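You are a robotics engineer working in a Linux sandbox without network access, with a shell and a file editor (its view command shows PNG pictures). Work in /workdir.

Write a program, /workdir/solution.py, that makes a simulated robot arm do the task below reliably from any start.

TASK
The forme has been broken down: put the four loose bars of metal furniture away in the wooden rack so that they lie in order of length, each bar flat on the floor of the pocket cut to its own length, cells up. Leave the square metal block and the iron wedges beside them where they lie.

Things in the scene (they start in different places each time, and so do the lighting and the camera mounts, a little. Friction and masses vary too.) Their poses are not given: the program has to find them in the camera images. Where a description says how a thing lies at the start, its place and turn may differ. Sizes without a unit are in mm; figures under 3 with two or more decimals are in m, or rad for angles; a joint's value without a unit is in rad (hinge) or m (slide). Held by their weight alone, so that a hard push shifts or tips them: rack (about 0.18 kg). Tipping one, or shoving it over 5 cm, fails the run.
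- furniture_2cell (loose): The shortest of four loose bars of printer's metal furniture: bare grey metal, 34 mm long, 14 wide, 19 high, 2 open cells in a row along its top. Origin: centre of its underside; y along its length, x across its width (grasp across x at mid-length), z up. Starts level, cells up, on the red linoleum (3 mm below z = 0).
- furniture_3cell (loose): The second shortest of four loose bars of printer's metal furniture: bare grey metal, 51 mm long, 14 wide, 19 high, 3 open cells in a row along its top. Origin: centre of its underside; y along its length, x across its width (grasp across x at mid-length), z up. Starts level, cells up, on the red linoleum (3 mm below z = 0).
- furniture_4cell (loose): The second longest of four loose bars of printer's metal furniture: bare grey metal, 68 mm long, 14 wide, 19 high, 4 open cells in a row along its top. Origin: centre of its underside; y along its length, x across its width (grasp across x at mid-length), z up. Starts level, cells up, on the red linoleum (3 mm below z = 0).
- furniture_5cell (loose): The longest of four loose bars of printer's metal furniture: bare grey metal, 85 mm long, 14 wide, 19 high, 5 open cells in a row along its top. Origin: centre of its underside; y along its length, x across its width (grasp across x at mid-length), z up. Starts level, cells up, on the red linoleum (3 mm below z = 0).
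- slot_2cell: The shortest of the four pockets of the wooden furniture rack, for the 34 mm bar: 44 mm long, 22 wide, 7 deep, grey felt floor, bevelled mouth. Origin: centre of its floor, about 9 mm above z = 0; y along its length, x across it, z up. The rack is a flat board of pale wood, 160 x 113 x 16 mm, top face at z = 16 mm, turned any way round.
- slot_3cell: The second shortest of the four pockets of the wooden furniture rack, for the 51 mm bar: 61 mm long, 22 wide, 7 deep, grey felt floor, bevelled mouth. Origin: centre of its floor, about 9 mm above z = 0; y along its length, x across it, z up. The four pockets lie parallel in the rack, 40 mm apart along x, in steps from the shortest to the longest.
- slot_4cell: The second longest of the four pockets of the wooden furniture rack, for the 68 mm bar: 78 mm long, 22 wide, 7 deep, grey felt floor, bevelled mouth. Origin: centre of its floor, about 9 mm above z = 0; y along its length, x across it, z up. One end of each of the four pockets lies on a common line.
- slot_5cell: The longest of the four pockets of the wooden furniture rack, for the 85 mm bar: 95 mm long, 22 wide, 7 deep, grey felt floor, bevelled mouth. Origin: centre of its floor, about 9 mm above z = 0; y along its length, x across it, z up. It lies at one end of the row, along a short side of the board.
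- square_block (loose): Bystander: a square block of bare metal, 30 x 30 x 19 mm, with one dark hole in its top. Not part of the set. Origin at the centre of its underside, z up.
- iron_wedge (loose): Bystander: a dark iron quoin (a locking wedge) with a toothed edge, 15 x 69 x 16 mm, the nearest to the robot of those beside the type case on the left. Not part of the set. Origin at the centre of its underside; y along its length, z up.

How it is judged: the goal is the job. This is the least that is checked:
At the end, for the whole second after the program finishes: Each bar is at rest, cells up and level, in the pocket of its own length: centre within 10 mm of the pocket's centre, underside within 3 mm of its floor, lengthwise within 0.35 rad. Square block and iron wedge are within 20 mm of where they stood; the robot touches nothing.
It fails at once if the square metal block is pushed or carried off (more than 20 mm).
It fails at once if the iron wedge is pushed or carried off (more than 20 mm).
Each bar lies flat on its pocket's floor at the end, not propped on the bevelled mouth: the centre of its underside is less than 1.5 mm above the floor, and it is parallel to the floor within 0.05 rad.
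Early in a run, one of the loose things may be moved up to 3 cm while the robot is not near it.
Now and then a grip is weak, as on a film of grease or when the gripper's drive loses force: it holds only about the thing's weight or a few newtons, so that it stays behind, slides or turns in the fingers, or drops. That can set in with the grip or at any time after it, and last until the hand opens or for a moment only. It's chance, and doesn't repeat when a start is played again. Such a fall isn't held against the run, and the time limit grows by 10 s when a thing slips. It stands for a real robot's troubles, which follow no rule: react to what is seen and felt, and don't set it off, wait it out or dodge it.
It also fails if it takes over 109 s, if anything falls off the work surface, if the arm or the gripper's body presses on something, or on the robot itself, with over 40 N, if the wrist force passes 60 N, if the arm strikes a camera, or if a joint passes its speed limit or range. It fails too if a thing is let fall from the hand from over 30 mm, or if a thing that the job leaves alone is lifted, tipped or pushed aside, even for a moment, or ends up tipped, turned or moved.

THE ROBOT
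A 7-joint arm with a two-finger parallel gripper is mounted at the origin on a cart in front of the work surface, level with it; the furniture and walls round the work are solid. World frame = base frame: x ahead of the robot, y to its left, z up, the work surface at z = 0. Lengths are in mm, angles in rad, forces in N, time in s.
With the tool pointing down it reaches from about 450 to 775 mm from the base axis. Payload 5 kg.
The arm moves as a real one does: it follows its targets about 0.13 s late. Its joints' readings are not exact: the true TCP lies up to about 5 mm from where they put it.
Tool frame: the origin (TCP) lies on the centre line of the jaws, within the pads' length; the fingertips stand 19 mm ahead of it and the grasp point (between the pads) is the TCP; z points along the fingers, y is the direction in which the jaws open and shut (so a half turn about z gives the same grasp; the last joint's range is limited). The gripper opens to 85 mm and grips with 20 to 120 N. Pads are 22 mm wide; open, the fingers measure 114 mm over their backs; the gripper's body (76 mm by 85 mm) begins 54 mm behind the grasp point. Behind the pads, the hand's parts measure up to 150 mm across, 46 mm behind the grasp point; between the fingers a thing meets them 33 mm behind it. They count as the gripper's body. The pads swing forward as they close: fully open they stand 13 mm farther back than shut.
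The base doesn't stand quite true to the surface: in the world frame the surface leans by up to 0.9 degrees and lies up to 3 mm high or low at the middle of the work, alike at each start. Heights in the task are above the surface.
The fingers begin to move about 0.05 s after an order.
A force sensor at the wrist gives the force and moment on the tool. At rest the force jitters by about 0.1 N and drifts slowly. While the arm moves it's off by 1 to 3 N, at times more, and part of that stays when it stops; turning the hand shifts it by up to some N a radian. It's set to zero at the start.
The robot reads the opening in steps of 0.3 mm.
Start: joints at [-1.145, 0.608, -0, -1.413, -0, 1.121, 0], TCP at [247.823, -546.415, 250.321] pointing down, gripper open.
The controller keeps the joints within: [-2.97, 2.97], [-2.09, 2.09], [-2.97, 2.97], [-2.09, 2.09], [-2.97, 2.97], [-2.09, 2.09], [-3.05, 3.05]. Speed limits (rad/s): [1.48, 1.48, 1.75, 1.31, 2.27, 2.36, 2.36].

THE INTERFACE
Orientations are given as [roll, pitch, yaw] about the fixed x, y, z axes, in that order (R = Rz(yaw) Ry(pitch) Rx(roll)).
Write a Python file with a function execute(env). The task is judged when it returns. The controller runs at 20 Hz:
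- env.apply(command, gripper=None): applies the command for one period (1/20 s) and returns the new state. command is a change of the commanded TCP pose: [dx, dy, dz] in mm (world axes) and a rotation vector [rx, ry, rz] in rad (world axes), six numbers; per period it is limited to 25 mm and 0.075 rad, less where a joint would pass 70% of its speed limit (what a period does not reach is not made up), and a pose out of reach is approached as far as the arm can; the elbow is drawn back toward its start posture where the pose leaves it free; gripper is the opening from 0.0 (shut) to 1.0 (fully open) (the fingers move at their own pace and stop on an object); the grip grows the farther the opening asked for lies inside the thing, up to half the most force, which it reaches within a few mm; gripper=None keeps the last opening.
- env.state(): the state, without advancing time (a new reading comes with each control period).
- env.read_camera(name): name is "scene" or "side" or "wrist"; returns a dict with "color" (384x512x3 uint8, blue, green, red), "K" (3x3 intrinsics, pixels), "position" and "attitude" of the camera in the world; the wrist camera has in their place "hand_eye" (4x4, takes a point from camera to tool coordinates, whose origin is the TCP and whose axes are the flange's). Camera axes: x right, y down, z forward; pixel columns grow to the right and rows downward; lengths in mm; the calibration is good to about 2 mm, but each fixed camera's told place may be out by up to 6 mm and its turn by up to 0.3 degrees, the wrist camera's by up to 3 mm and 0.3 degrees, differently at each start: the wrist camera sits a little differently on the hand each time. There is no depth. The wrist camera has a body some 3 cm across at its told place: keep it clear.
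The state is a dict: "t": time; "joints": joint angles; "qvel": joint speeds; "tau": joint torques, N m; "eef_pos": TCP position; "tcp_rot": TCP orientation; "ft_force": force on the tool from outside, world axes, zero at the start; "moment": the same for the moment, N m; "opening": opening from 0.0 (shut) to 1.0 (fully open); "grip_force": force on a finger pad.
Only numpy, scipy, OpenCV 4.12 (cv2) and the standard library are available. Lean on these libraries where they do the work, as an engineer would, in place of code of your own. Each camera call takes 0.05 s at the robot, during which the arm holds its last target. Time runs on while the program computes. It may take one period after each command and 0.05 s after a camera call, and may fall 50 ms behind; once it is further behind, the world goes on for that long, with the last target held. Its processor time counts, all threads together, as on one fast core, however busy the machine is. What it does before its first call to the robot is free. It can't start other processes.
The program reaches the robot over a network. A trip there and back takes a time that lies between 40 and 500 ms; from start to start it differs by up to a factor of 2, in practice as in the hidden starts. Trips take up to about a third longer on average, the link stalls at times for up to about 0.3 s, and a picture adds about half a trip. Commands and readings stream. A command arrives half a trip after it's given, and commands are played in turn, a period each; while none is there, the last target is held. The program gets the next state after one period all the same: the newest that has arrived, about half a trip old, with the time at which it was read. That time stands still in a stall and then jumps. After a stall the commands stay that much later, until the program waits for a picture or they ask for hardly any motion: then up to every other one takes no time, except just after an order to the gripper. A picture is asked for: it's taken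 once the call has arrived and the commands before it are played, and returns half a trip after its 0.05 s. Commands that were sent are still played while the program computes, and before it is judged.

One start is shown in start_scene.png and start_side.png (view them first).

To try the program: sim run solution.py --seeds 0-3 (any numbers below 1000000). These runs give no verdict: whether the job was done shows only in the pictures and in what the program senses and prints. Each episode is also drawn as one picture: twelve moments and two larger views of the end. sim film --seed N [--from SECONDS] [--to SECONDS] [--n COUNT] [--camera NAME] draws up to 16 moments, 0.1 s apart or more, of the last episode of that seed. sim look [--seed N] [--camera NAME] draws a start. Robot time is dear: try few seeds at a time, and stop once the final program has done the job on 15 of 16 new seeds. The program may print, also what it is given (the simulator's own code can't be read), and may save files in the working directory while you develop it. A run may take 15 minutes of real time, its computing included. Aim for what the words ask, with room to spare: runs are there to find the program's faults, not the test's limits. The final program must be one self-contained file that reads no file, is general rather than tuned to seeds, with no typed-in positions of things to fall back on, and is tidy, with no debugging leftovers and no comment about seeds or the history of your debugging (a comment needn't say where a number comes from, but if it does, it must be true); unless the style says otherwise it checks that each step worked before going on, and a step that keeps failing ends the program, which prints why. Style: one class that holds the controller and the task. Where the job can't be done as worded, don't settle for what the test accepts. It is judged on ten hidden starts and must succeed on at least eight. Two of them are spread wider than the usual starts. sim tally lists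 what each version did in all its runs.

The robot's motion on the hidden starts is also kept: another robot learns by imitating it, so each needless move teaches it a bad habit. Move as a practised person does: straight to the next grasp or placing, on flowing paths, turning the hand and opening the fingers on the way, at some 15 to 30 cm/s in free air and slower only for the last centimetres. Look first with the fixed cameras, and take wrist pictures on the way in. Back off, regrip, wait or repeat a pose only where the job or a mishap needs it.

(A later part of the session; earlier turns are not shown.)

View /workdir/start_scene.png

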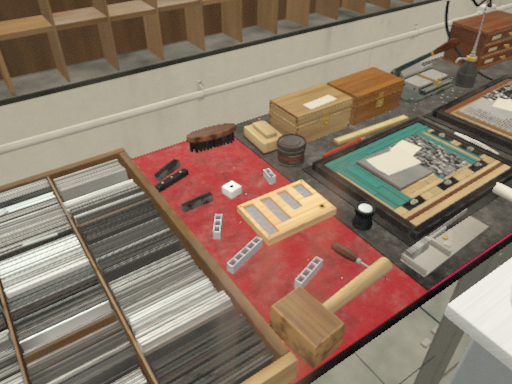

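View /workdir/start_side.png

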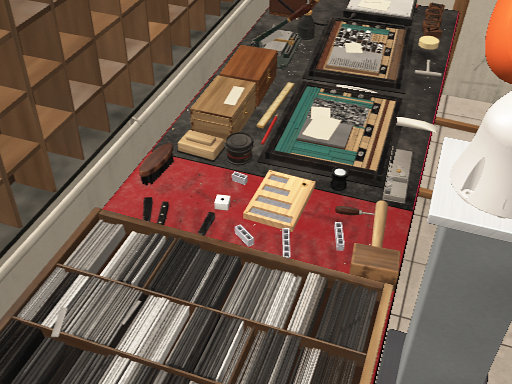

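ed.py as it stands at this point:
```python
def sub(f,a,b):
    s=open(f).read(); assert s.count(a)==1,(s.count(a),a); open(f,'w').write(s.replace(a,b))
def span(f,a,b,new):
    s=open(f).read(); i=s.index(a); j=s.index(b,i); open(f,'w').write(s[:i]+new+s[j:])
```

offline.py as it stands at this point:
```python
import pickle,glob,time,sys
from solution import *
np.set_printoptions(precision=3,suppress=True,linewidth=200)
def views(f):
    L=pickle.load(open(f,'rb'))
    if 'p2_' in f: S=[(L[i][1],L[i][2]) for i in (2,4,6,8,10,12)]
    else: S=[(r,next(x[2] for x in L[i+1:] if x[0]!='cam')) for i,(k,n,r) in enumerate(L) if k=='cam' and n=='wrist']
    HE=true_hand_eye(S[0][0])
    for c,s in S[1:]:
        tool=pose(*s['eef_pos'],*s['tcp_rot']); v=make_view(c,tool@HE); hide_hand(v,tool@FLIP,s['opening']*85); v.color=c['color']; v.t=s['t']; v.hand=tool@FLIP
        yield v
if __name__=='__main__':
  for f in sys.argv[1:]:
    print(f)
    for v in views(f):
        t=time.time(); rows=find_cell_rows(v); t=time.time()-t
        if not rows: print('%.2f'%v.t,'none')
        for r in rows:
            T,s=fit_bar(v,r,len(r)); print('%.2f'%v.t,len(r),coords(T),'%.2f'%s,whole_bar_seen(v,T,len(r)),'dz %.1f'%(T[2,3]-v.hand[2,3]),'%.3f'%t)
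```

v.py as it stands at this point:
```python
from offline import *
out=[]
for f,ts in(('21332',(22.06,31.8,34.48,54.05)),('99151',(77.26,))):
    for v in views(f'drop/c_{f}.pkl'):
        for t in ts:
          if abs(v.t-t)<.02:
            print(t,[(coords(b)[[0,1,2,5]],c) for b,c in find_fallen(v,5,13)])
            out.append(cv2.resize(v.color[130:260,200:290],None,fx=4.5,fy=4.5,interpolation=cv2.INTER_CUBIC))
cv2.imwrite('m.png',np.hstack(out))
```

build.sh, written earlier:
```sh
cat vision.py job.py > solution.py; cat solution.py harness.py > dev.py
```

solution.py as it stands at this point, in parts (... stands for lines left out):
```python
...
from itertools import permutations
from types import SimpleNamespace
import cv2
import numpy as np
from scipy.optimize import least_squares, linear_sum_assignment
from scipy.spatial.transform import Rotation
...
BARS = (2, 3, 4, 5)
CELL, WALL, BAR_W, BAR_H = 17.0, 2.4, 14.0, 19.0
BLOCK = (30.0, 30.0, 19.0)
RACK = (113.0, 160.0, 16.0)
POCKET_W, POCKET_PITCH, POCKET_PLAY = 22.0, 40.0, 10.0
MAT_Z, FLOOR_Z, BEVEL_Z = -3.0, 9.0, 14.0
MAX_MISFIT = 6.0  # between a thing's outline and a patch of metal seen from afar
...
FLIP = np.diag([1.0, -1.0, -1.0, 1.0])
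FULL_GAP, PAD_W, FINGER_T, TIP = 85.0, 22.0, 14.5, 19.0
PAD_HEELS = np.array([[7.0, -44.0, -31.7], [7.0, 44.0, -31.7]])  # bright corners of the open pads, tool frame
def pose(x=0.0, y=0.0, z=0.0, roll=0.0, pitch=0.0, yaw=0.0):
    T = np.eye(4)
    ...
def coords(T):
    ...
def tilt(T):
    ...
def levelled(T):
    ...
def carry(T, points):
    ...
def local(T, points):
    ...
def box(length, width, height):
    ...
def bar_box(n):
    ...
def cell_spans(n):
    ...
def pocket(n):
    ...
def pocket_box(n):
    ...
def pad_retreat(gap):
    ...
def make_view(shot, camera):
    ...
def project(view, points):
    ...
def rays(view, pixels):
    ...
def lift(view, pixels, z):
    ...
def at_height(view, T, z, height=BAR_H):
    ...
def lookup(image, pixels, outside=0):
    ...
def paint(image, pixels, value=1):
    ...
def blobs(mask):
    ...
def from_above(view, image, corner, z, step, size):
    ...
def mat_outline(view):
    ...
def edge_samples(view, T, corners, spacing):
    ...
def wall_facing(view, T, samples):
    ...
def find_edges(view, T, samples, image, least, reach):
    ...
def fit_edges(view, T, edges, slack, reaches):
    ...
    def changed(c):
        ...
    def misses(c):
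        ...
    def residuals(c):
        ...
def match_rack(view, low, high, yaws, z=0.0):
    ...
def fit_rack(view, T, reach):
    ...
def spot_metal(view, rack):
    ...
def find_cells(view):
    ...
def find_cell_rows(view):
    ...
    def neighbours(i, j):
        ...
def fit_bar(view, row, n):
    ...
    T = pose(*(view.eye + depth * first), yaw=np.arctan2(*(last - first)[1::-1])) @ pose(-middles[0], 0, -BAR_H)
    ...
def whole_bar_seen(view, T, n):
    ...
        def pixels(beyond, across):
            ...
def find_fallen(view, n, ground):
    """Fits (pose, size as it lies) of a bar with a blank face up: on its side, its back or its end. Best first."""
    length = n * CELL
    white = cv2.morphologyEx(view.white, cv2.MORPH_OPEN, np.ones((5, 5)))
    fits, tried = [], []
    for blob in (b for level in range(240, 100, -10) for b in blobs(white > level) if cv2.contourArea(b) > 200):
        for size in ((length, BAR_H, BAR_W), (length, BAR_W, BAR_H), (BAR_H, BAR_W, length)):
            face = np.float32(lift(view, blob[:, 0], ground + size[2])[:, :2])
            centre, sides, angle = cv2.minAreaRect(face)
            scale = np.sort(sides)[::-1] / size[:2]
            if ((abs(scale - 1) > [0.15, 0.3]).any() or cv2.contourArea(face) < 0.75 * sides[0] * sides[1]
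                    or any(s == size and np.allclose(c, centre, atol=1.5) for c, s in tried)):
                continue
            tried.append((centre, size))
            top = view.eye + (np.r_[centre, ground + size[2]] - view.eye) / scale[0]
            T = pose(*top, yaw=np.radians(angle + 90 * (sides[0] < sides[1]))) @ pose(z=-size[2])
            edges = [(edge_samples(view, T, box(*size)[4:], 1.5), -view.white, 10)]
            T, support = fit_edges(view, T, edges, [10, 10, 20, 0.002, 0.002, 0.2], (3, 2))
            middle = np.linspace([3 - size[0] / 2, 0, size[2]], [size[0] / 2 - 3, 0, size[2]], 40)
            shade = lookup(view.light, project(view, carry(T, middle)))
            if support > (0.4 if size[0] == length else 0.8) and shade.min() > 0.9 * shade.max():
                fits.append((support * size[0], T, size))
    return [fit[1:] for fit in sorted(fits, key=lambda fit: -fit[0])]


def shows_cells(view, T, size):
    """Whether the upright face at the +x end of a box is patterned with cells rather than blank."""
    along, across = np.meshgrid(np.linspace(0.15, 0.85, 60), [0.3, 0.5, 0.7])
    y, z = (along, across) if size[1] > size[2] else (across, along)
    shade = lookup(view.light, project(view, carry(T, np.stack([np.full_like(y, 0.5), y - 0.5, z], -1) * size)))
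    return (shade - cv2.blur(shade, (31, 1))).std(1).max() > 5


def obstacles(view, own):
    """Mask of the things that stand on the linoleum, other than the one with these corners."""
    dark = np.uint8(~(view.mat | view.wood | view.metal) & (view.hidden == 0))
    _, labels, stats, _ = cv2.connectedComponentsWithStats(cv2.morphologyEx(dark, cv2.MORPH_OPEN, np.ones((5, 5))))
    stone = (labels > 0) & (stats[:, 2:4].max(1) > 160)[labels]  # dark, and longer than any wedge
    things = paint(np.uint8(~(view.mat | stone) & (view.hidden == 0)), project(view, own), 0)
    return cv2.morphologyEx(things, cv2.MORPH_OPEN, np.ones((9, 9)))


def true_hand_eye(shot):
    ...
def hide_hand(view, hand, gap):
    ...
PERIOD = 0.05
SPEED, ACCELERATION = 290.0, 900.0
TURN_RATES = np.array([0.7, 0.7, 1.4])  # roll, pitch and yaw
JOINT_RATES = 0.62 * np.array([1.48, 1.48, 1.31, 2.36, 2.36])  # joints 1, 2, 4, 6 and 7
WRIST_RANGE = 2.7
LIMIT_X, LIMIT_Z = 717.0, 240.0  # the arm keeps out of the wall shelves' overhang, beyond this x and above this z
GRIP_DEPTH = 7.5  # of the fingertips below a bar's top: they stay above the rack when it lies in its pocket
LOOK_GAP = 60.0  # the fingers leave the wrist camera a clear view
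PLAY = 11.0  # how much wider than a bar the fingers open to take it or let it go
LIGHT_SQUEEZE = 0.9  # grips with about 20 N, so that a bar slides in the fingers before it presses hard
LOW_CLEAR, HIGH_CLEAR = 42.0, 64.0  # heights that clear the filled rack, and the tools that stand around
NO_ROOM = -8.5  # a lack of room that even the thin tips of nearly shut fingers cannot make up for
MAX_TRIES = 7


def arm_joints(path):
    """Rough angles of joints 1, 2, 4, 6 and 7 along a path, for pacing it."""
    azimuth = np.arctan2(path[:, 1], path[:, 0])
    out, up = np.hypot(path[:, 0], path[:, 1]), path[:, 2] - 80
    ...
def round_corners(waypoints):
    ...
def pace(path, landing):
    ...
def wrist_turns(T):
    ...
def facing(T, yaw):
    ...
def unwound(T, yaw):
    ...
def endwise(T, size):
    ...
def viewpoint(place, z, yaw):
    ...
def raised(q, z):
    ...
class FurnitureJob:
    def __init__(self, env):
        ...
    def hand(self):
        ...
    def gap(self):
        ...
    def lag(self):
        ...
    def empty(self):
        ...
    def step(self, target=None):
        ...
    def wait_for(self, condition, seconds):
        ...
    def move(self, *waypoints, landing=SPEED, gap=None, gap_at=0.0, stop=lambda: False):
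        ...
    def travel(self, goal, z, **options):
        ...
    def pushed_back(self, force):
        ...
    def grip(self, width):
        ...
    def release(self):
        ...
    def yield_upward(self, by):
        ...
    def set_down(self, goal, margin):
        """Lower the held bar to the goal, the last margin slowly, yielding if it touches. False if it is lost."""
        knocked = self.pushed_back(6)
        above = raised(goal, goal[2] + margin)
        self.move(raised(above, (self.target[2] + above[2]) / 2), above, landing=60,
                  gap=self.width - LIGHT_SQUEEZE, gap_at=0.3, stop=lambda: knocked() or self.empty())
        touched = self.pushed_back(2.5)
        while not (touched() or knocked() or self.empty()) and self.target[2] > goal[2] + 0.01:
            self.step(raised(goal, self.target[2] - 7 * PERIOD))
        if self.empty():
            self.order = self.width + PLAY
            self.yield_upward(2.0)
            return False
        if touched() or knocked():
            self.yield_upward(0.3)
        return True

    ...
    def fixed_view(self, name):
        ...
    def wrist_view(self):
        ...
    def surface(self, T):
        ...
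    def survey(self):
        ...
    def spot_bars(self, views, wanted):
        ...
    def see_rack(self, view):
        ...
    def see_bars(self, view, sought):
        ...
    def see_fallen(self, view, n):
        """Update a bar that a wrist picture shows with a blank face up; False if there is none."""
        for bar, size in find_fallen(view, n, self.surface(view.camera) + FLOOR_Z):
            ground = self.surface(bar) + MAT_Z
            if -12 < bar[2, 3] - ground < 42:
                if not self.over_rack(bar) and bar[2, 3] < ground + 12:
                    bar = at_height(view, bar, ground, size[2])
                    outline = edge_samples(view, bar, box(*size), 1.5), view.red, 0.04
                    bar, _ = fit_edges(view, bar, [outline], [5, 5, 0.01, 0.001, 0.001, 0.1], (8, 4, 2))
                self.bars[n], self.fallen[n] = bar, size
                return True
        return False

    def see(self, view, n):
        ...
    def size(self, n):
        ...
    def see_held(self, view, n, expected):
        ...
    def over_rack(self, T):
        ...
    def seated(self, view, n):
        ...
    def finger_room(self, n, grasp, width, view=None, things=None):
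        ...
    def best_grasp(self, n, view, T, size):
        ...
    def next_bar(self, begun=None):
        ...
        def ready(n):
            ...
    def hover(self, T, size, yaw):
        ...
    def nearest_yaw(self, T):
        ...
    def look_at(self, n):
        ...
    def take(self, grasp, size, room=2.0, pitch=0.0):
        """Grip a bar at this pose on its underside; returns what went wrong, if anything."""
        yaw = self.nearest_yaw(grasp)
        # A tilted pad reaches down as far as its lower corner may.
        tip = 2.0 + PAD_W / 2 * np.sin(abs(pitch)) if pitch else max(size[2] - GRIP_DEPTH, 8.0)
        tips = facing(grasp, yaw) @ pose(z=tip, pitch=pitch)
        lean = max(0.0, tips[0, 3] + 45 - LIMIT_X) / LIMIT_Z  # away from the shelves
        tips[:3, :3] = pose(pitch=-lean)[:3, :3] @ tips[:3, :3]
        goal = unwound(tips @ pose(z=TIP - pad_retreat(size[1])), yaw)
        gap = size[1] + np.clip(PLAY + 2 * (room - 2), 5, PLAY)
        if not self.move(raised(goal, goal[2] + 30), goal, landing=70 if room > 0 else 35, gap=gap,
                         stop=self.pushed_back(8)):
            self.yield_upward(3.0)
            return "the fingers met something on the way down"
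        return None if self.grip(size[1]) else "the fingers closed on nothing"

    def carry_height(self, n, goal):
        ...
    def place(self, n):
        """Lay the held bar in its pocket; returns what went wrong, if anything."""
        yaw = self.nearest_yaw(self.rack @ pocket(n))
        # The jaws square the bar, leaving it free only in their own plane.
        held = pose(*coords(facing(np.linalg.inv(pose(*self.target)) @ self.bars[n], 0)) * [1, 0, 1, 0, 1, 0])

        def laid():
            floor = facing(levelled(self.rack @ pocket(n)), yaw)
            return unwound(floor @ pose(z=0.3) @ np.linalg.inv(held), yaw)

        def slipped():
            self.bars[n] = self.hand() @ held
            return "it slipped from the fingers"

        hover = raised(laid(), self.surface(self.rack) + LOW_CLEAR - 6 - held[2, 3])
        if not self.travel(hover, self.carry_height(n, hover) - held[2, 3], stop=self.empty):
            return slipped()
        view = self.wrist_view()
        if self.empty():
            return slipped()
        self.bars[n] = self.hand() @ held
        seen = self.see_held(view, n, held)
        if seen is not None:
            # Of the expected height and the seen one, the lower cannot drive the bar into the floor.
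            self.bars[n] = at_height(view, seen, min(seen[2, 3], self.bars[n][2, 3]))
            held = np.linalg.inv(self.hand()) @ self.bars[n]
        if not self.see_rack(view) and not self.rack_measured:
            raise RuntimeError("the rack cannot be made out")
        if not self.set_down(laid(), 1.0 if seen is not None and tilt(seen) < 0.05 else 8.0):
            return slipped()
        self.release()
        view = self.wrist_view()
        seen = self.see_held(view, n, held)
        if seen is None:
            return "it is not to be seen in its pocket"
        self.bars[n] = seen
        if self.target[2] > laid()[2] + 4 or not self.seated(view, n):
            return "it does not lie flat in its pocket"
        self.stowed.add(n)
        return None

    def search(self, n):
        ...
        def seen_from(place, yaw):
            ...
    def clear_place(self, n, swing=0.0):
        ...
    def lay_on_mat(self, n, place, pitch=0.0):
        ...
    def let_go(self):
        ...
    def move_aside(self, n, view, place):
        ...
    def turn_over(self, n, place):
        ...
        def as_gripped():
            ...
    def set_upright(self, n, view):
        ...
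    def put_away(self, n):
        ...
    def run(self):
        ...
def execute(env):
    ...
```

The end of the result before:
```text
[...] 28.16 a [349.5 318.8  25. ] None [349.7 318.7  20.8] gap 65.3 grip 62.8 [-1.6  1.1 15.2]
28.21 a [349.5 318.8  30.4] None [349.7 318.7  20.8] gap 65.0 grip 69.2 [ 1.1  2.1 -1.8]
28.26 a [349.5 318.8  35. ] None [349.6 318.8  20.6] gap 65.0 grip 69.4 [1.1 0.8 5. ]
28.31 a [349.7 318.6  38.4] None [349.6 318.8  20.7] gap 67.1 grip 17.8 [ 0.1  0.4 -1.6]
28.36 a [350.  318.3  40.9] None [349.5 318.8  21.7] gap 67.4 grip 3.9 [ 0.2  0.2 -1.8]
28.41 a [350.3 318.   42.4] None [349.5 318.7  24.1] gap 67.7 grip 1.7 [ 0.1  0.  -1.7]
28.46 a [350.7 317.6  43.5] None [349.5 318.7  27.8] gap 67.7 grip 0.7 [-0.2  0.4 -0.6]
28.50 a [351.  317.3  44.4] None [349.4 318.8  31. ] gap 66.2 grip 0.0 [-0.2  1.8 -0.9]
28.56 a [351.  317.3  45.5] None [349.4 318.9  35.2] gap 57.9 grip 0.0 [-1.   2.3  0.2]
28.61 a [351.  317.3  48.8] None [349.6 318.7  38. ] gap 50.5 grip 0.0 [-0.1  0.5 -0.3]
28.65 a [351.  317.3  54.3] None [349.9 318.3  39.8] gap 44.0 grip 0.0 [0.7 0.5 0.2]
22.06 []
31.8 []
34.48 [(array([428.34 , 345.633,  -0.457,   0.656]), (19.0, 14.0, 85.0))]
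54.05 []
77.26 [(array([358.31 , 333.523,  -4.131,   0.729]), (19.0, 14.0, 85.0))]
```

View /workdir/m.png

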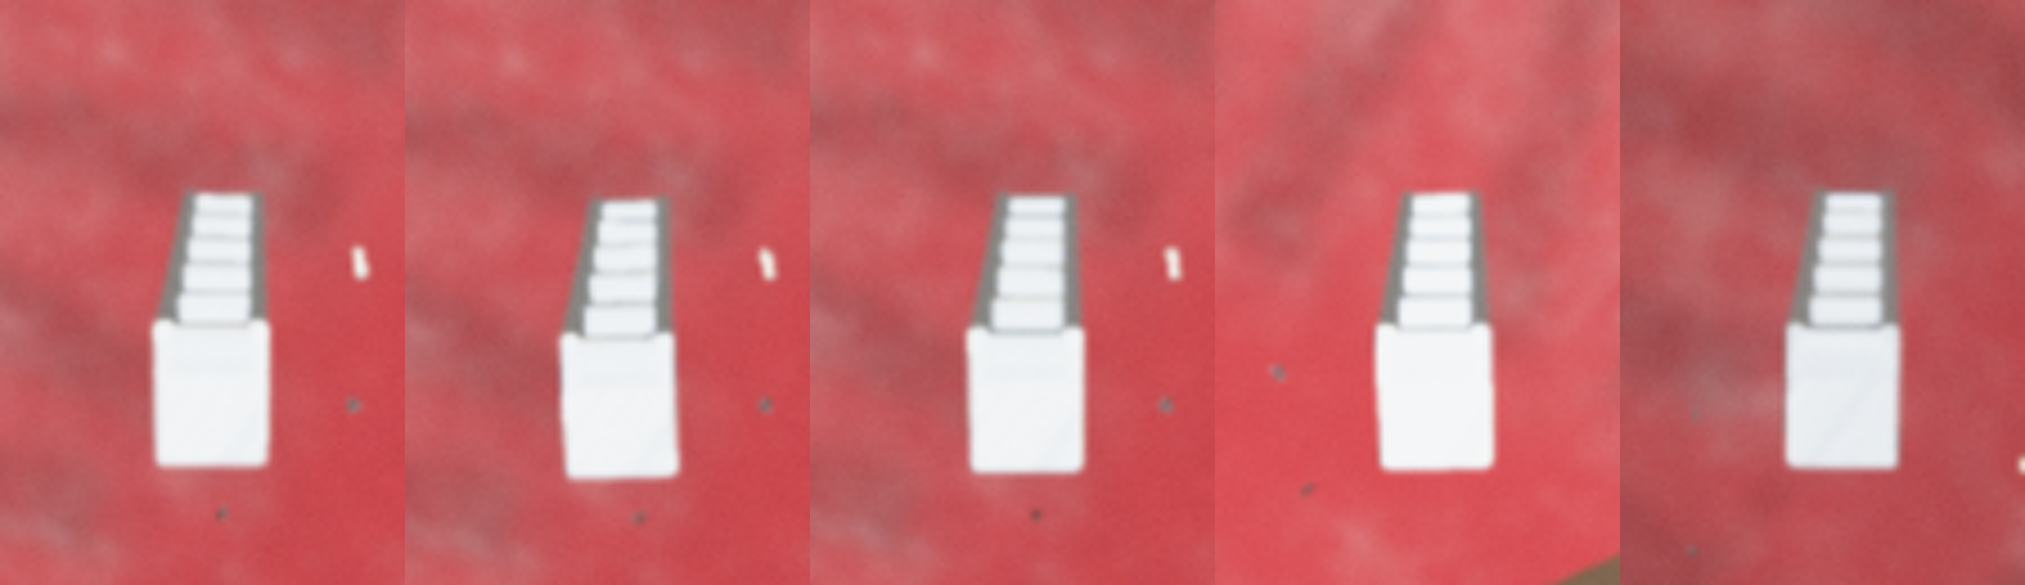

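```bash
cd /workdir; python3 - <<'E'
from ed import *
f='vision.py'
span(f,"def shows_cells","def obstacles",'''def fit_outline(view, T, size):
    """Refine the place of a box on the linoleum by its outline against the red."""
    edges = [(edge_samples(view, T, box(*size), 1.5), view.red, 0.04)]
    return fit_edges(view, T, edges, [5, 5, 0.01, 0.001, 0.001, 0.1], (8, 4, 2))


def shows_cells(view, T, size):
    """Whether a fallen bar's cells are at its +x end: their inner walls face up and shine, between dull rims."""
    def shade(y):
        return lookup(view.light, project(view, carry(T, np.array([[size[0] / 2, y, size[2] * z] for z in (0.5, 0.6, 0.7)]))))

    top = lookup(view.light, project(view, carry(T, np.array([[0, 0, size[2]]]))))[0]
    cell = np.median(shade(size[1] / 2 - BAR_W / 2))
    rim = max(np.median(shade(side * (size[1] - WALL) / 2)) for side in (-1, 1))
    return cell > 0.85 * top and rim < 0.87 * cell


''')
sub(f,'''            shade = lookup(view.light, project(view, carry(T, middle)))
            if support > (0.4 if size[0] == length else 0.8) and shade.min() > 0.9 * shade.max():
''','''            shade, metal = (lookup(image, project(view, carry(T, middle))) for image in (view.light, view.metal))
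            if support > (0.4 if size[0] == length else 0.8) and metal.all() and shade.min() > 0.9 * shade.max():
''')
f='job.py'
span(f,"        for bar, size in find_fallen(","                self.bars[n], self.fallen[n] = bar, size",'''        if n in self.fallen and n in self.bars and not self.over_rack(self.bars[n]):
            bar, support = fit_outline(view, self.bars[n], self.fallen[n])
            if support > 0.85:
                self.bars[n] = bar
                return True
        for bar, size in find_fallen(view, n, self.surface(view.camera) + FLOOR_Z):
            ground = self.surface(bar) + MAT_Z
            by_mat = cv2.pointPolygonTest(np.float32(self.mat), bar[:2, 3].tolist(), True) > -35
            if -12 < bar[2, 3] - ground < 42 and (by_mat or self.over_rack(bar)):
                if not self.over_rack(bar) and bar[2, 3] < ground + 12:
                    bar, _ = fit_outline(view, at_height(view, bar, ground, size[2]), size)
''')
span(f,"        while not (touched() or","        if self.empty():\n            self.order",'''        for _ in range(round(4 / PERIOD)):
            behind = self.hand()[2, 3] - self.target[2]  # more than usual when the link stalls
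            if touched() or knocked() or self.empty() or (self.target[2] <= goal[2] and behind < 3):
                break
            self.step(raised(goal, self.target[2] - 7 * PERIOD * (behind < 7)))
''')
sub(f,"landing=70 if room > 0 else 35","landing=70 if room > -3 else 8")
sub(f,"MAX_TRIES = 7","MAX_TRIES = 8")
E
sh build.sh; cat > v.py <<'E'
from offline import *
for f,ts in(('b_7728',{28.86:3,42.55:3,57.13:3,80.94:2}),('b_21332',{36.69:2}),('c_99151',{26.2:4,36.67:4})):
    for v in views(f'drop/{f}.pkl'):
        for t,n in ts.items():
          if abs(v.t-t)<.02:
            T,s=find_fallen(v,n,13)[0]; T,sup=fit_outline(v,at_height(v,T,1.5,s[2]),s); T,s=endwise(T,s); print(t,s,round(sup,2),shows_cells(v,facing(T,coords(v.hand)[5]),s))
for v in views('drop/c_21332.pkl'):
    if min(abs(v.t-np.array((22.06,31.8,34.48,54.05))))<.02:
        s=(19,14,85); T,sup=fit_outline(v,pose(428,344.2,2,yaw=.677),s); print(v.t,coords(T),round(sup,2),shows_cells(v,facing(T,coords(v.hand)[5]),s))
E
python3 v.py; awk 'length>120{print FILENAME":"NR": "length}' solution.py; wc -l solution.py; cat job.py
```

```text
28.86 (19.0, 51.0, 14.0) 0.98 True
42.55 (14.0, 51.0, 19.0) 0.96 False
57.13 (19.0, 51.0, 14.0) 0.98 False
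80.94 (19.0, 34.0, 14.0) 1.0 True
36.69 (19.0, 34.0, 14.0) 1.0 True
26.2 (19.0, 68.0, 14.0) 0.99 False
36.67 (19.0, 68.0, 14.0) 0.96 False
22.0583 [427.827 345.156   2.      0.001   0.001   0.655] 0.9 True
31.8 [428.114 345.4     2.      0.001   0.      0.712] 0.89 True
34.475 [428.284 346.06    2.      0.001   0.001   0.642] 0.92 True
54.05 [429.998 341.676   2.      0.      0.      0.703] 0.41 False
solution.py:270: 122
solution.py:360: 124
solution.py:405: 126
1072 solution.py


# ---------------------------------------------------------------- paths

PERIOD = 0.05
SPEED, ACCELERATION = 290.0, 900.0
TURN_RATES = np.array([0.7, 0.7, 1.4])  # roll, pitch and yaw
JOINT_RATES = 0.62 * np.array([1.48, 1.48, 1.31, 2.36, 2.36])  # joints 1, 2, 4, 6 and 7
WRIST_RANGE = 2.7
LIMIT_X, LIMIT_Z = 717.0, 240.0  # the arm keeps out of the wall shelves' overhang, beyond this x and above this z
GRIP_DEPTH = 7.5  # of the fingertips below a bar's top: they stay above the rack when it lies in its pocket
LOOK_GAP = 60.0  # the fingers leave the wrist camera a clear view
PLAY = 11.0  # how much wider than a bar the fingers open to take it or let it go
LIGHT_SQUEEZE = 0.9  # grips with about 20 N, so that a bar slides in the fingers before it presses hard
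LOW_CLEAR, HIGH_CLEAR = 42.0, 64.0  # heights that clear the filled rack, and the tools that stand around
NO_ROOM = -8.5  # a lack of room that even the thin tips of nearly shut fingers cannot make up for
MAX_TRIES = 8


def arm_joints(path):
    """Rough angles of joints 1, 2, 4, 6 and 7 along a path, for pacing it."""
    azimuth = np.arctan2(path[:, 1], path[:, 0])
    out, up = np.hypot(path[:, 0], path[:, 1]), path[:, 2] - 80
    elbow = 2 * np.arccos(np.minimum(np.hypot(out, up) / 820, 0.995))
    shoulder = np.arctan2(out, up) - elbow / 2
    return np.c_[azimuth, shoulder, elbow, shoulder + elbow, azimuth - path[:, 5]]


def round_corners(waypoints):
    """A dense path through the waypoints, each corner cut from the middle of one leg to the middle of the next."""
    u = np.linspace(0, 1, 40)[:, None]
    pieces, start = [], waypoints[0]
    for a, corner, b in zip(waypoints, waypoints[1:], waypoints[2:]):
        legs = np.linalg.norm((np.array([a, b]) - corner)[:, :3], axis=1) + 1e-6
        enter, leave = corner + (np.array([a, b]) - corner) * np.minimum(0.5, 1.2 * legs.min() / legs)[:, None]
        pieces += [start + u * (enter - start), (1 - u) ** 2 * enter + 2 * u * (1 - u) * corner + u ** 2 * leave]
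        start = leave
    return np.vstack(pieces + [start + u * (waypoints[-1] - start)])


def pace(path, landing):
    """One target per period along the path, within the limits of speed; the last 15 mm at the landing speed."""
    scale = np.array([1, 1, 1, 150, 150, 150])
    path = path[np.r_[True, np.linalg.norm(np.diff(path, axis=0) * scale, axis=1) > 1e-4]]
    if len(path) < 3:
        return path[-1:]
    steps = np.diff(path, axis=0)
    length, travel = np.linalg.norm(steps * scale, axis=1), np.linalg.norm(steps[:, :3], axis=1)
    left = length.sum() - np.cumsum(length)
    quickest = np.max([travel / np.where(left < 15, landing, SPEED), (abs(steps[:, 3:]) / TURN_RATES).sum(1),
                       (abs(np.diff(arm_joints(path), axis=0)) / JOINT_RATES).max(1)], axis=0)
    bend = np.linalg.norm(np.diff(steps * scale / length[:, None], axis=0), axis=1) * 2 / (length[1:] + length[:-1])
    speed = np.r_[0, np.minimum((length / quickest)[1:], np.sqrt(1.5 * ACCELERATION / (bend + 1e-9))), 0]
    for i in range(len(length)):
        speed[i + 1] = min(speed[i + 1], np.sqrt(speed[i] ** 2 + 2 * ACCELERATION * length[i]))
    for i in reversed(range(len(length))):
        speed[i] = min(speed[i], np.sqrt(speed[i + 1] ** 2 + 2 * ACCELERATION * length[i]))
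    time = np.r_[0, np.cumsum(2 * length / (speed[1:] + speed[:-1]))]
    ticks = np.linspace(0, time[-1], int(np.ceil(time[-1] / PERIOD)) + 1)[1:]
    return np.column_stack([np.interp(ticks, time, column) for column in path.T])


def wrist_turns(T):
    """The hand's yaws, half a turn apart, that line it up with a pose within the last joint's range."""
    yaws = coords(T)[5] + np.pi * np.arange(-2, 3)
    return yaws[abs(yaws - np.arctan2(T[1, 3], T[0, 3])) < WRIST_RANGE]


def facing(T, yaw):
    """The pose, turned end for end if that brings it nearer the yaw."""
    return T if np.cos(coords(T)[5] - yaw) > 0 else T @ pose(yaw=np.pi)


def unwound(T, yaw):
    """The pose's coordinates, with its yaw within half a turn of the given one."""
    q = coords(T)
    q[5] = yaw + (q[5] - yaw + np.pi) % (2 * np.pi) - np.pi
    return q


def endwise(T, size):
    """A box's pose and size, named a quarter turn round, so that the jaws close on its ends."""
    return T @ pose(yaw=np.pi / 2), (size[1], size[0], size[2])


def viewpoint(place, z, yaw):
    """The upright hand above a place, or as near it as the arm's reach and the shelves allow."""
    x, y = place * np.clip(np.hypot(*place), 430, 775) / np.hypot(*place)
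    bulk = 86 if z > LIMIT_Z / 2 else max(45, 68 * np.cos(yaw) + 18)  # of the hand, the flange or the camera
    return np.array([min(x, LIMIT_X - bulk), y, z, 0, 0, yaw])


def raised(q, z):
    return np.r_[q[:2], max(q[2], z), q[3:]]


# ---------------------------------------------------------------- the robot and its job

class FurnitureJob:
    def __init__(self, env):
        self.env = env
        self.state = env.state()
        self.target = coords(self.hand())  # the commanded pose of the hand
        self.order = None                  # a finger gap still to be sent
        self.width = BAR_W                 # of the thing last gripped
        self.hand_eye = None
        self.rack = None
        self.rack_measured = False         # whether the wrist camera has fixed the rack's pose
        self.bars = {}                     # last known pose of each bar
        self.fallen = {}                   # size, as it lies, of each bar whose cells are not up
        self.stowed = set()
        self.postponed = set()             # fallen bars that wait for the others to be cleared away
        self.heights = []                  # (x, y, height of the surface, its uncertainty)
        self.mat = None                    # outline of the linoleum
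        self.open_ground = None            # map of where nothing tall stands: corner, step, distance to the rest

    # ------------------------------------------------------------ control

    def hand(self):
        return pose(*self.state["eef_pos"], *self.state["tcp_rot"]) @ FLIP

    def gap(self):
        return self.state["opening"] * FULL_GAP

    def lag(self):
        """How far the hand is from its target, a turn counted at the camera's distance."""
        behind = unwound(self.hand(), self.target[5]) - self.target
        return np.linalg.norm(behind * [1, 1, 1, 100, 100, 100])

    def empty(self):
        return self.gap() < self.width - 0.5 and self.state["grip_force"] < 0.5

    def step(self, target=None):
        """Command one period's motion, or hold still for a period."""
        target = self.target if target is None else target
        turn = Rotation.from_euler("xyz", target[3:]) * Rotation.from_euler("xyz", self.target[3:]).inv()
        gripper = None if self.order is None else self.order / FULL_GAP
        self.state = self.env.apply(np.r_[target[:3] - self.target[:3], turn.as_rotvec()], gripper)
        self.target, self.order = np.array(target), None

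    def wait_for(self, condition, seconds):
        for _ in range(round(seconds / PERIOD)):
            if condition():
                return True
            self.step()
        return condition()

    def move(self, *waypoints, landing=SPEED, gap=None, gap_at=0.0, stop=lambda: False):
        """Flow through the waypoints, setting the fingers a share of the way along. False if stop() cut it short."""
        targets = pace(round_corners([self.target, *waypoints]), landing)
        for i, target in enumerate(targets):
            if gap is not None and i == int(gap_at * len(targets)):
                self.order = gap
            self.step(target)
            if stop():
                return False
        return True

    def travel(self, goal, z, **options):
        """Go to the goal in an arch no lower than z, keeping away from the robot's base."""
        start, end = raised(self.target, z), raised(goal, z)
        between = [start + (end - start) * u for u in (0.25, 0.5, 0.75)]
        between = [np.r_[q[:2] * 500 / np.hypot(*q[:2]), q[2:]] for q in between if np.hypot(*q[:2]) < 440]
        waypoints = [start] * int(start[2] > self.target[2] + 1) + between + [end] * int(end[2] > goal[2] + 1)
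        return self.move(*waypoints, goal, **options)

    def pushed_back(self, force):
        """A test for the hand being pushed up by this much more than it is now."""
        rest = self.state["ft_force"][2]
        return lambda: self.state["ft_force"][2] - rest > force

    def grip(self, width):
        """Close the fingers, rising by as much as the pads swing down; True if they hold something."""
        self.wait_for(lambda: self.lag() < 5, 0.6)
        self.order, self.width = 0.0, width
        self.step(raised(self.target, self.target[2] + 0.5))
        self.wait_for(lambda: self.state["grip_force"] > 5 or self.gap() < width - 4, 0.6)
        return not self.empty()

    def release(self):
        self.order = min(self.width + PLAY, FULL_GAP)
        if not self.wait_for(lambda: self.gap() > self.width + 5, 1.5):
            raise RuntimeError("the fingers do not open")

    def yield_upward(self, by):
        """Take back the descent that the arm has yet to make, and a little more."""
        z = self.hand()[2, 3] + by
        while self.target[2] < z:
            self.step(raised(self.target, min(z, self.target[2] + 18)))

    def set_down(self, goal, margin):
        """Lower the held bar to the goal, the last margin slowly, yielding if it touches. False if it is lost."""
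        knocked = self.pushed_back(6)
        above = raised(goal, goal[2] + margin)
        self.move(raised(above, (self.target[2] + above[2]) / 2), above, landing=60,
                  gap=self.width - LIGHT_SQUEEZE, gap_at=0.3, stop=lambda: knocked() or self.empty())
        touched = self.pushed_back(2.5)
        for _ in range(round(4 / PERIOD)):
            behind = self.hand()[2, 3] - self.target[2]  # more than usual when the link stalls
            if touched() or knocked() or self.empty() or (self.target[2] <= goal[2] and behind < 3):
                break
            self.step(raised(goal, self.target[2] - 7 * PERIOD * (behind < 7)))
        if self.empty():
            self.order = self.width + PLAY
            self.yield_upward(2.0)
            return False
        if touched() or knocked():
            self.yield_upward(0.3)
        return True

    # ------------------------------------------------------------ seeing

    def fixed_view(self, name):
        shot = self.env.read_camera(name)
        return make_view(shot, pose(*shot["position"], *shot["attitude"]))

    def wrist_view(self):
        """A wrist picture, taken as the hand comes to rest."""
        self.wait_for(lambda: self.lag() < 5, 0.8)
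        shot = self.env.read_camera("wrist")
        self.state = self.env.state()
        if self.lag() > 1.5:
            self.wait_for(lambda: self.lag() < 0.3, 0.4)
            shot = self.env.read_camera("wrist")
            self.state = self.env.state()
            self.target = unwound(self.hand(), self.target[5])
        view = make_view(shot, self.hand() @ FLIP @ self.hand_eye)
        hide_hand(view, self.hand(), self.gap())
        return view

    def surface(self, T):
        """Height of the work surface under a pose, from a plane through all the heights measured so far."""
        rows = [np.array([1, x - T[0, 3], y - T[1, 3], z]) / doubt for x, y, z, doubt in self.heights]
        system = np.array(rows + [[0, 100, 0, 0], [0, 0, 100, 0]])
        return np.linalg.lstsq(system[:, :3], system[:, 3], rcond=None)[0][0]

    def survey(self):
        """Find the linoleum, the rack and the bars with the fixed cameras."""
        self.hand_eye = true_hand_eye(self.env.read_camera("wrist"))
        views = [self.fixed_view("scene"), self.fixed_view("side")]
        self.mat = lift(views[0], mat_outline(views[0]), MAT_Z)[:, :2]
        low, high = self.mat.min(0) - 70, self.mat.max(0) + 70
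        for view in views:
            rough, score = match_rack(view, low, high, np.arange(48) * np.pi / 24)
            self.rack, support = fit_rack(view, rough, 6)
            if score > 0.55 and support > 0.7:
                break
        else:
            raise RuntimeError("the rack is not in sight")
        self.heights.append((*self.rack[:3, 3], 4.0))
        self.spot_bars(views, BARS)

        step = 4.0
        ground = from_above(views[0], np.uint8(views[0].mat), low, MAT_Z, step, (high - low) / step)
        paint(ground, (carry(self.rack, box(RACK[0] + 50, RACK[1] + 50, 0))[:, :2] - low) / step)
        ground = cv2.morphologyEx(ground, cv2.MORPH_CLOSE, cv2.getStructuringElement(cv2.MORPH_ELLIPSE, (17, 17)))
        self.open_ground = low, step, step * cv2.distanceTransform(ground, cv2.DIST_L2, 3)

    def spot_bars(self, views, wanted):
        """Give each wanted bar the patch of metal that fits it best in either fixed camera."""
        things = []
        for patch in (p for view in views for p in spot_metal(view, self.rack)):
            if any(np.linalg.norm((bar - patch[0][1])[:2, 3]) < 20 for bar in self.bars.values()):
                continue
            twin = next((t for t in things if np.linalg.norm((t[0][1] - patch[0][1])[:3, 3]) < 20), None)
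            if twin is None:
                things.append(patch)
            else:
                twin[:] = [min(pair, key=lambda fit: fit[0]) for pair in zip(twin, patch)]
        kinds = [BARS.index(n) for n in wanted] + [len(BARS)]
        misfits = np.array([[min(t[k][0], MAX_MISFIT) for k in kinds] for t in things]).reshape(-1, len(kinds))
        for i, j in zip(*linear_sum_assignment(misfits)):
            if j < len(wanted) and misfits[i, j] < MAX_MISFIT:
                self.bars[wanted[j]] = things[i][kinds[j]][1]

    def see_rack(self, view):
        """Update the rack's pose from a wrist picture; False if it cannot be made out."""
        view = SimpleNamespace(**{**vars(view), "hidden": view.hidden.copy()})
        for n, bar in self.bars.items():
            if self.over_rack(bar):
                paint(view.hidden, project(view, carry(bar, box(*self.size(n)))))
        q = coords(self.rack)
        fits = [fit_rack(view, levelled(self.rack), 6)]
        for reach, turns in ((21, 1), (48, 6)):
            if fits[-1][1] < 0.85:
                yaws = q[5] + 0.06 * np.arange(-turns, turns + 1)
                fits.append(fit_rack(view, match_rack(view, q[:2] - reach, q[:2] + reach, yaws, q[2])[0], 12))
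< truncated lines 303-365 >
...w, n):
        """Whether the bar, as this picture shows it, lies flat between its pocket's walls."""
        self.see_rack(view)
        floor = self.rack @ pocket(n)
        bar = np.linalg.inv(floor) @ at_height(view, self.bars[n], floor[2, 3])
        inside = 2 * abs(carry(bar, bar_box(n))[:4, :2]) < [n * CELL + POCKET_PLAY + 0.5, POCKET_W + 1]
        return inside.all() and tilt(bar) < 0.1 and abs(self.bars[n][2, 3] - floor[2, 3]) < 5

    # ------------------------------------------------------------ the task

    def finger_room(self, n, grasp, width, view=None, things=None):
        """Free space round the fingers when they straddle a bar at this pose; negative if they lack it."""
        across = np.arange(3.0, 27.0) + width / 2
        grid = np.stack(np.meshgrid(np.arange(-16, 17, 2.0), np.r_[-across, across], [0.0]), -1).reshape(-1, 3)
        points = carry(grasp, grid)
        taken = np.zeros(len(grid), bool)
        for m, other in self.bars.items():
            if m != n and other[2, 3] + self.size(m)[2] > grasp[2, 3] + 4:
                taken |= (2 * abs(local(other, points)[:, :2]) < self.size(m)[:2]).all(1)
        if not self.over_rack(grasp) and grasp[2, 3] < self.surface(grasp) + FLOOR_Z:
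            taken |= (2 * abs(local(self.rack, points)[:, :2]) < RACK[:2]).all(1)
            if view is not None:
                taken |= np.all([lookup(things, project(view, points + [0, 0, z])) for z in (1, 12)], axis=0)
        outside = abs(grid[taken, :2]) - [PAD_W / 2, (width + PLAY) / 2 + FINGER_T]
        return outside.max(1).min(initial=2.5)

    def best_grasp(self, n, view, T, size):
        """The place along a bar, as near its middle as may be, that has room for the fingers; and that room."""
        things = obstacles(view, carry(T, box(*size)))
        grasps = [(s, T @ pose(s)) for s in np.linspace(-1, 1, 17) * max(0.3 * size[0], 7)]
        rooms = [self.finger_room(n, grasp, size[1], view, things) for _, grasp in grasps]
        best = np.argmax([room - 0.1 * abs(s) for room, (s, _) in zip(rooms, grasps)])
        return grasps[best][1], rooms[best]

    def next_bar(self, begun=None):
        """Of the bars that have room for the fingers beside them, the one already begun or else the longest."""
        def ready(n):
            return n in self.bars and (n in self.fallen or self.finger_room(n, self.bars[n], BAR_W) > -3)

        return max(set(BARS) - self.stowed, key=lambda n: (n not in self.postponed, ready(n), n == begun, n))

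    def hover(self, T, size, yaw):
        """Come in above a bar, and take a wrist picture."""
        z = self.surface(T) + HIGH_CLEAR + TIP + RACK[2] * self.over_rack(T) + max(0, size[2] - BAR_H)
        gap = np.clip(size[1] + 2 * PLAY, LOOK_GAP, FULL_GAP)
        self.travel(viewpoint(T[:2, 3], z, yaw), z, gap=gap, gap_at=0.5)
        return self.wrist_view()

    def nearest_yaw(self, T):
        return min(wrist_turns(T), key=lambda yaw: abs(yaw - self.target[5]))

    def look_at(self, n):
        """Line up above a bar the way round that needs least turning; returns the picture that shows it, or None."""
        ends = wrist_turns(self.rack @ pocket(n))
        for _ in range(3):
            expected = self.bars[n]
            yaw = min(wrist_turns(expected), key=lambda y: abs(y - self.target[5]) + 0.9 * abs(ends - y).min())
            view = self.hover(expected, self.size(n), yaw)
            if not self.see(view, n):
                return None
            offset = coords(facing(np.linalg.inv(expected) @ self.bars[n], 0))
            if np.hypot(*offset[:2]) < 50 and abs(offset[5]) < 0.6:
                break
        return view

    def take(self, grasp, size, room=2.0, pitch=0.0):
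        """Grip a bar at this pose on its underside; returns what went wrong, if anything."""
        yaw = self.nearest_yaw(grasp)
        # A tilted pad reaches down as far as its lower corner may.
        tip = 2.0 + PAD_W / 2 * np.sin(abs(pitch)) if pitch else max(size[2] - GRIP_DEPTH, 8.0)
        tips = facing(grasp, yaw) @ pose(z=tip, pitch=pitch)
        lean = max(0.0, tips[0, 3] + 45 - LIMIT_X) / LIMIT_Z  # away from the shelves
        tips[:3, :3] = pose(pitch=-lean)[:3, :3] @ tips[:3, :3]
        goal = unwound(tips @ pose(z=TIP - pad_retreat(size[1])), yaw)
        gap = size[1] + np.clip(PLAY + 2 * (room - 2), 5, PLAY)
        if not self.move(raised(goal, goal[2] + 30), goal, landing=70 if room > -3 else 8, gap=gap,
                         stop=self.pushed_back(8)):
            self.yield_upward(3.0)
            return "the fingers met something on the way down"
        return None if self.grip(size[1]) else "the fingers closed on nothing"

    def carry_height(self, n, goal):
        """Height for a bar's underside: low over the open linoleum and the rack, higher past anything else."""
        corner, step, room = self.open_ground
        line = np.linspace(self.target[:2], goal[:2], 20)[4:-2]
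        low = lookup(room, (line - corner) / step).min() > max(n * CELL / 2, 25)
        return self.surface(self.rack) + (LOW_CLEAR if low else HIGH_CLEAR)

    def place(self, n):
        """Lay the held bar in its pocket; returns what went wrong, if anything."""
        yaw = self.nearest_yaw(self.rack @ pocket(n))
        # The jaws square the bar, leaving it free only in their own plane.
        held = pose(*coords(facing(np.linalg.inv(pose(*self.target)) @ self.bars[n], 0)) * [1, 0, 1, 0, 1, 0])

        def laid():
            floor = facing(levelled(self.rack @ pocket(n)), yaw)
            return unwound(floor @ pose(z=0.3) @ np.linalg.inv(held), yaw)

        def slipped():
            self.bars[n] = self.hand() @ held
            return "it slipped from the fingers"

        hover = raised(laid(), self.surface(self.rack) + LOW_CLEAR - 6 - held[2, 3])
        if not self.travel(hover, self.carry_height(n, hover) - held[2, 3], stop=self.empty):
            return slipped()
        view = self.wrist_view()
        if self.empty():
            return slipped()
        self.bars[n] = self.hand() @ held
        seen = self.see_held(view, n, held)
        if seen is not None:
            # Of the expected height and the seen one, the lower cannot drive the bar into the floor.
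            self.bars[n] = at_height(view, seen, min(seen[2, 3], self.bars[n][2, 3]))
            held = np.linalg.inv(self.hand()) @ self.bars[n]
        if not self.see_rack(view) and not self.rack_measured:
            raise RuntimeError("the rack cannot be made out")
        if not self.set_down(laid(), 1.0 if seen is not None and tilt(seen) < 0.05 else 8.0):
            return slipped()
        self.release()
        view = self.wrist_view()
        seen = self.see_held(view, n, held)
        if seen is None:
            return "it is not to be seen in its pocket"
        self.bars[n] = seen
        if self.target[2] > laid()[2] + 4 or not self.seated(view, n):
            return "it does not lie flat in its pocket"
        self.stowed.add(n)
        return None

    def search(self, n):
        """Look for a missing bar: from higher up, then with the fixed cameras, then all along the linoleum."""
        def seen_from(place, yaw):
            z = self.surface(self.rack) + 190
            self.travel(viewpoint(place, z, yaw), z, gap=LOOK_GAP, gap_at=0.5)
            return self.see(self.wrist_view(), n)

        if n in self.bars and seen_from(self.bars.pop(n)[:2, 3] - 50 * pose(*self.target)[:2, 0], self.target[5]):
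            return True
        self.spot_bars([self.fixed_view("scene"), self.fixed_view("side")], [n])
        places = [self.bars.pop(n)[:2, 3]] if n in self.bars else []
        low, high = self.mat.min(0), self.mat.max(0)
        places += [low + (high - low) * [u, 0.75] for u in (0.3, 0.7)]
        return any(seen_from(place, -np.pi / 2) for place in places)

    def clear_place(self, n, swing=0.0):
        """The roomiest place on the linoleum where the wrist can swing so far either way along its x; and its room."""
        corner, step, chart = self.open_ground
        bare = np.max([from_above(view, np.uint8(view.mat), corner, MAT_Z, step, chart.shape[::-1])
                       for view in map(self.fixed_view, ("scene", "side"))], axis=0)
        if not self.over_rack(self.bars[n]):
            paint(bare, (carry(self.bars[n], box(*np.add(self.size(n), 16)))[:, :2] - corner) / step)
        room = step * cv2.distanceTransform(cv2.morphologyEx(bare, cv2.MORPH_CLOSE, np.ones((2, 2))), cv2.DIST_L2, 5)
        x, y = corner[:, None] + step * np.indices(bare.shape)[::-1].reshape(2, -1)
        radius = np.hypot(x, y)
        room = room.ravel() * ((470 < radius) & (radius < 690) & (x + swing * abs(y) / radius < LIMIT_X - 85))
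        x, y = x[room.argmax()], y[room.argmax()]
        return pose(x, y, self.surface(pose(x, y)) + MAT_Z, yaw=np.arctan2(y, x) + np.pi / 2), room.max()

    def lay_on_mat(self, n, place, pitch=0.0):
        """Bring the held bar down on a place with the hand at this pitch; returns what went wrong, if anything."""
        held = np.linalg.inv(pose(*self.target)) @ self.bars[n]
        yaw = self.nearest_yaw(place)
        corners = carry(pose(pitch=pitch, yaw=yaw) @ held, box(*self.size(n)))
        goal = np.r_[place[:2, 3] - corners[:, :2].mean(0), place[2, 3] - corners[:, 2].min(), 0, pitch, yaw]
        clear = LOW_CLEAR if np.linalg.norm((self.bars[n] - place)[:2, 3]) > 30 else 25
        z = max(goal[2], place[2, 3] + self.target[2] - self.bars[n][2, 3]) + clear
        arrived = self.travel(raised(goal, z), z, stop=self.empty) and self.set_down(goal, 3.0)
        self.bars[n] = pose(*carry(self.hand() @ held, box(*self.size(n))).mean(0)[:2], place[2, 3],
                            yaw=coords(pose(yaw=self.target[5]) @ held)[5])
        return None if arrived else "it slipped from the fingers"

    def let_go(self):
        """Open the fingers and draw them back along their length."""
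        self.release()
        self.move(unwound(pose(*self.target) @ pose(z=25), self.target[5]))

    def move_aside(self, n, view, place):
        """Take a bar by its sides, or else by its ends, and lay it along a place's x axis."""
        size = self.size(n)
        grasp, room = self.best_grasp(n, view, self.bars[n], size)
        if room < NO_ROOM and size[0] + PLAY < FULL_GAP:
            T, size = endwise(self.bars[n], size)
            (grasp, room), place = self.best_grasp(n, view, T, size), endwise(place, size)[0]
            self.hover(grasp, size, self.nearest_yaw(grasp))
        trouble = self.take(grasp, size, room) or self.lay_on_mat(n, place)
        self.release()
        return trouble

    def turn_over(self, n, place):
        """Give a fallen bar a quarter turn toward cells up; returns what went wrong, if anything.

        A bar that the jaws can span is rolled by its ends. The longest is stood on end, and laid down from there.
        """
        upended = self.size(n)[2] > BAR_H
        by_ends = not upended and n * CELL + PLAY < FULL_GAP

        def as_gripped():
            return endwise(self.bars[n], self.size(n)) if by_ends else (self.bars[n], self.size(n))

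        yaw = self.nearest_yaw(as_gripped()[0])
        view = self.hover(*as_gripped(), yaw)
        if not self.see_fallen(view, n) or upended != (self.size(n)[2] > BAR_H):
            return "it does not lie as it was left"
        T, size = as_gripped()
        T = facing(T, yaw)
        sense = -1 if not (upended or by_ends) or shows_cells(view, T, size) else 1
        start, end = (0.0, 0.95) if upended else (-0.65, 0.65) if by_ends else (-0.62, np.pi / 2 - 0.62)
        trouble = self.take(T, size, pitch=sense * start) or self.lay_on_mat(n, place, sense * end)
        if trouble:
            return trouble
        if upended:
            # With its foot on the linoleum the bar pivots in the light grip as its head is lowered.
            tip = carry(pose(*self.target), np.array([0, 0, -TIP]))
            self.move(np.r_[tip[:2], place[2, 3] + TIP + 10, 0, sense * 0.4, self.target[5]], landing=40,
                      stop=self.pushed_back(15))
        self.let_go()
        if upended or by_ends:
            del self.fallen[n]
        else:
            self.fallen[n] = BAR_H, BAR_W, n * CELL
            self.bars[n] = self.bars[n] @ pose(yaw=np.pi / 2 * (size[1] == BAR_H))
        return None

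    def set_upright(self, n, view):
        """Bring a fallen bar to clear linoleum and turn its cells up; returns what went wrong, if anything."""
        upended, short = self.size(n)[2] > BAR_H, n * CELL + PLAY < FULL_GAP
        place, room = self.clear_place(n, 170 if short and not upended else 230)
        if room < max(40, n * CELL / 2 + 10):
            if n in self.postponed:
                raise RuntimeError(f"there is no room to turn the {n}-cell bar's cells up")
            self.postponed.add(n)
            trouble = self.move_aside(n, view, self.clear_place(n)[0]) if self.over_rack(self.bars[n]) else None
            return trouble or "it has fallen over, and must wait for room"
        trouble = None if upended else self.move_aside(n, view, place @ pose(yaw=np.pi / 2 * short))
        while n in self.fallen and not trouble:
            trouble = self.turn_over(n, place)
        return trouble

    def put_away(self, n):
        """One try at bringing a bar to its pocket; returns what stood in the way, if anything."""
        view = self.look_at(n) if n in self.bars else None
        if view is None:
            if not self.search(n):
                raise RuntimeError(f"the {n}-cell bar is nowhere to be seen")
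            return "it had to be searched for"
        if n in self.fallen:
            return self.set_upright(n, view) or "it had fallen over"
        grasp, room = self.best_grasp(n, view, self.bars[n], self.size(n))
        if room < NO_ROOM and self.next_bar(n) != n:
            return "another bar is in the way"
        if room < NO_ROOM and n * CELL + PLAY < FULL_GAP:
            return self.move_aside(n, view, self.clear_place(n)[0]) or "there was no room for the fingers beside it"
        return self.take(grasp, self.size(n), room) or self.place(n)

    def run(self):
        self.survey()
        tries = dict.fromkeys(BARS, 0)
        n = None
        while len(self.stowed) < len(BARS):
            n = self.next_bar(n)
            trouble = self.put_away(n)
            if trouble:
                print(f"{n}-cell bar: {trouble}")
                tries[n] += 1
                if tries[n] == MAX_TRIES:
                    raise RuntimeError(f"{MAX_TRIES} tries at the {n}-cell bar have failed")
        self.move(raised(self.target, self.target[2] + 45))
        print("All four bars lie in their pockets.")


def execute(env):
    try:
        FurnitureJob(env).run()
    except RuntimeError as reason:
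        print(f"Stopped: {reason}")
```

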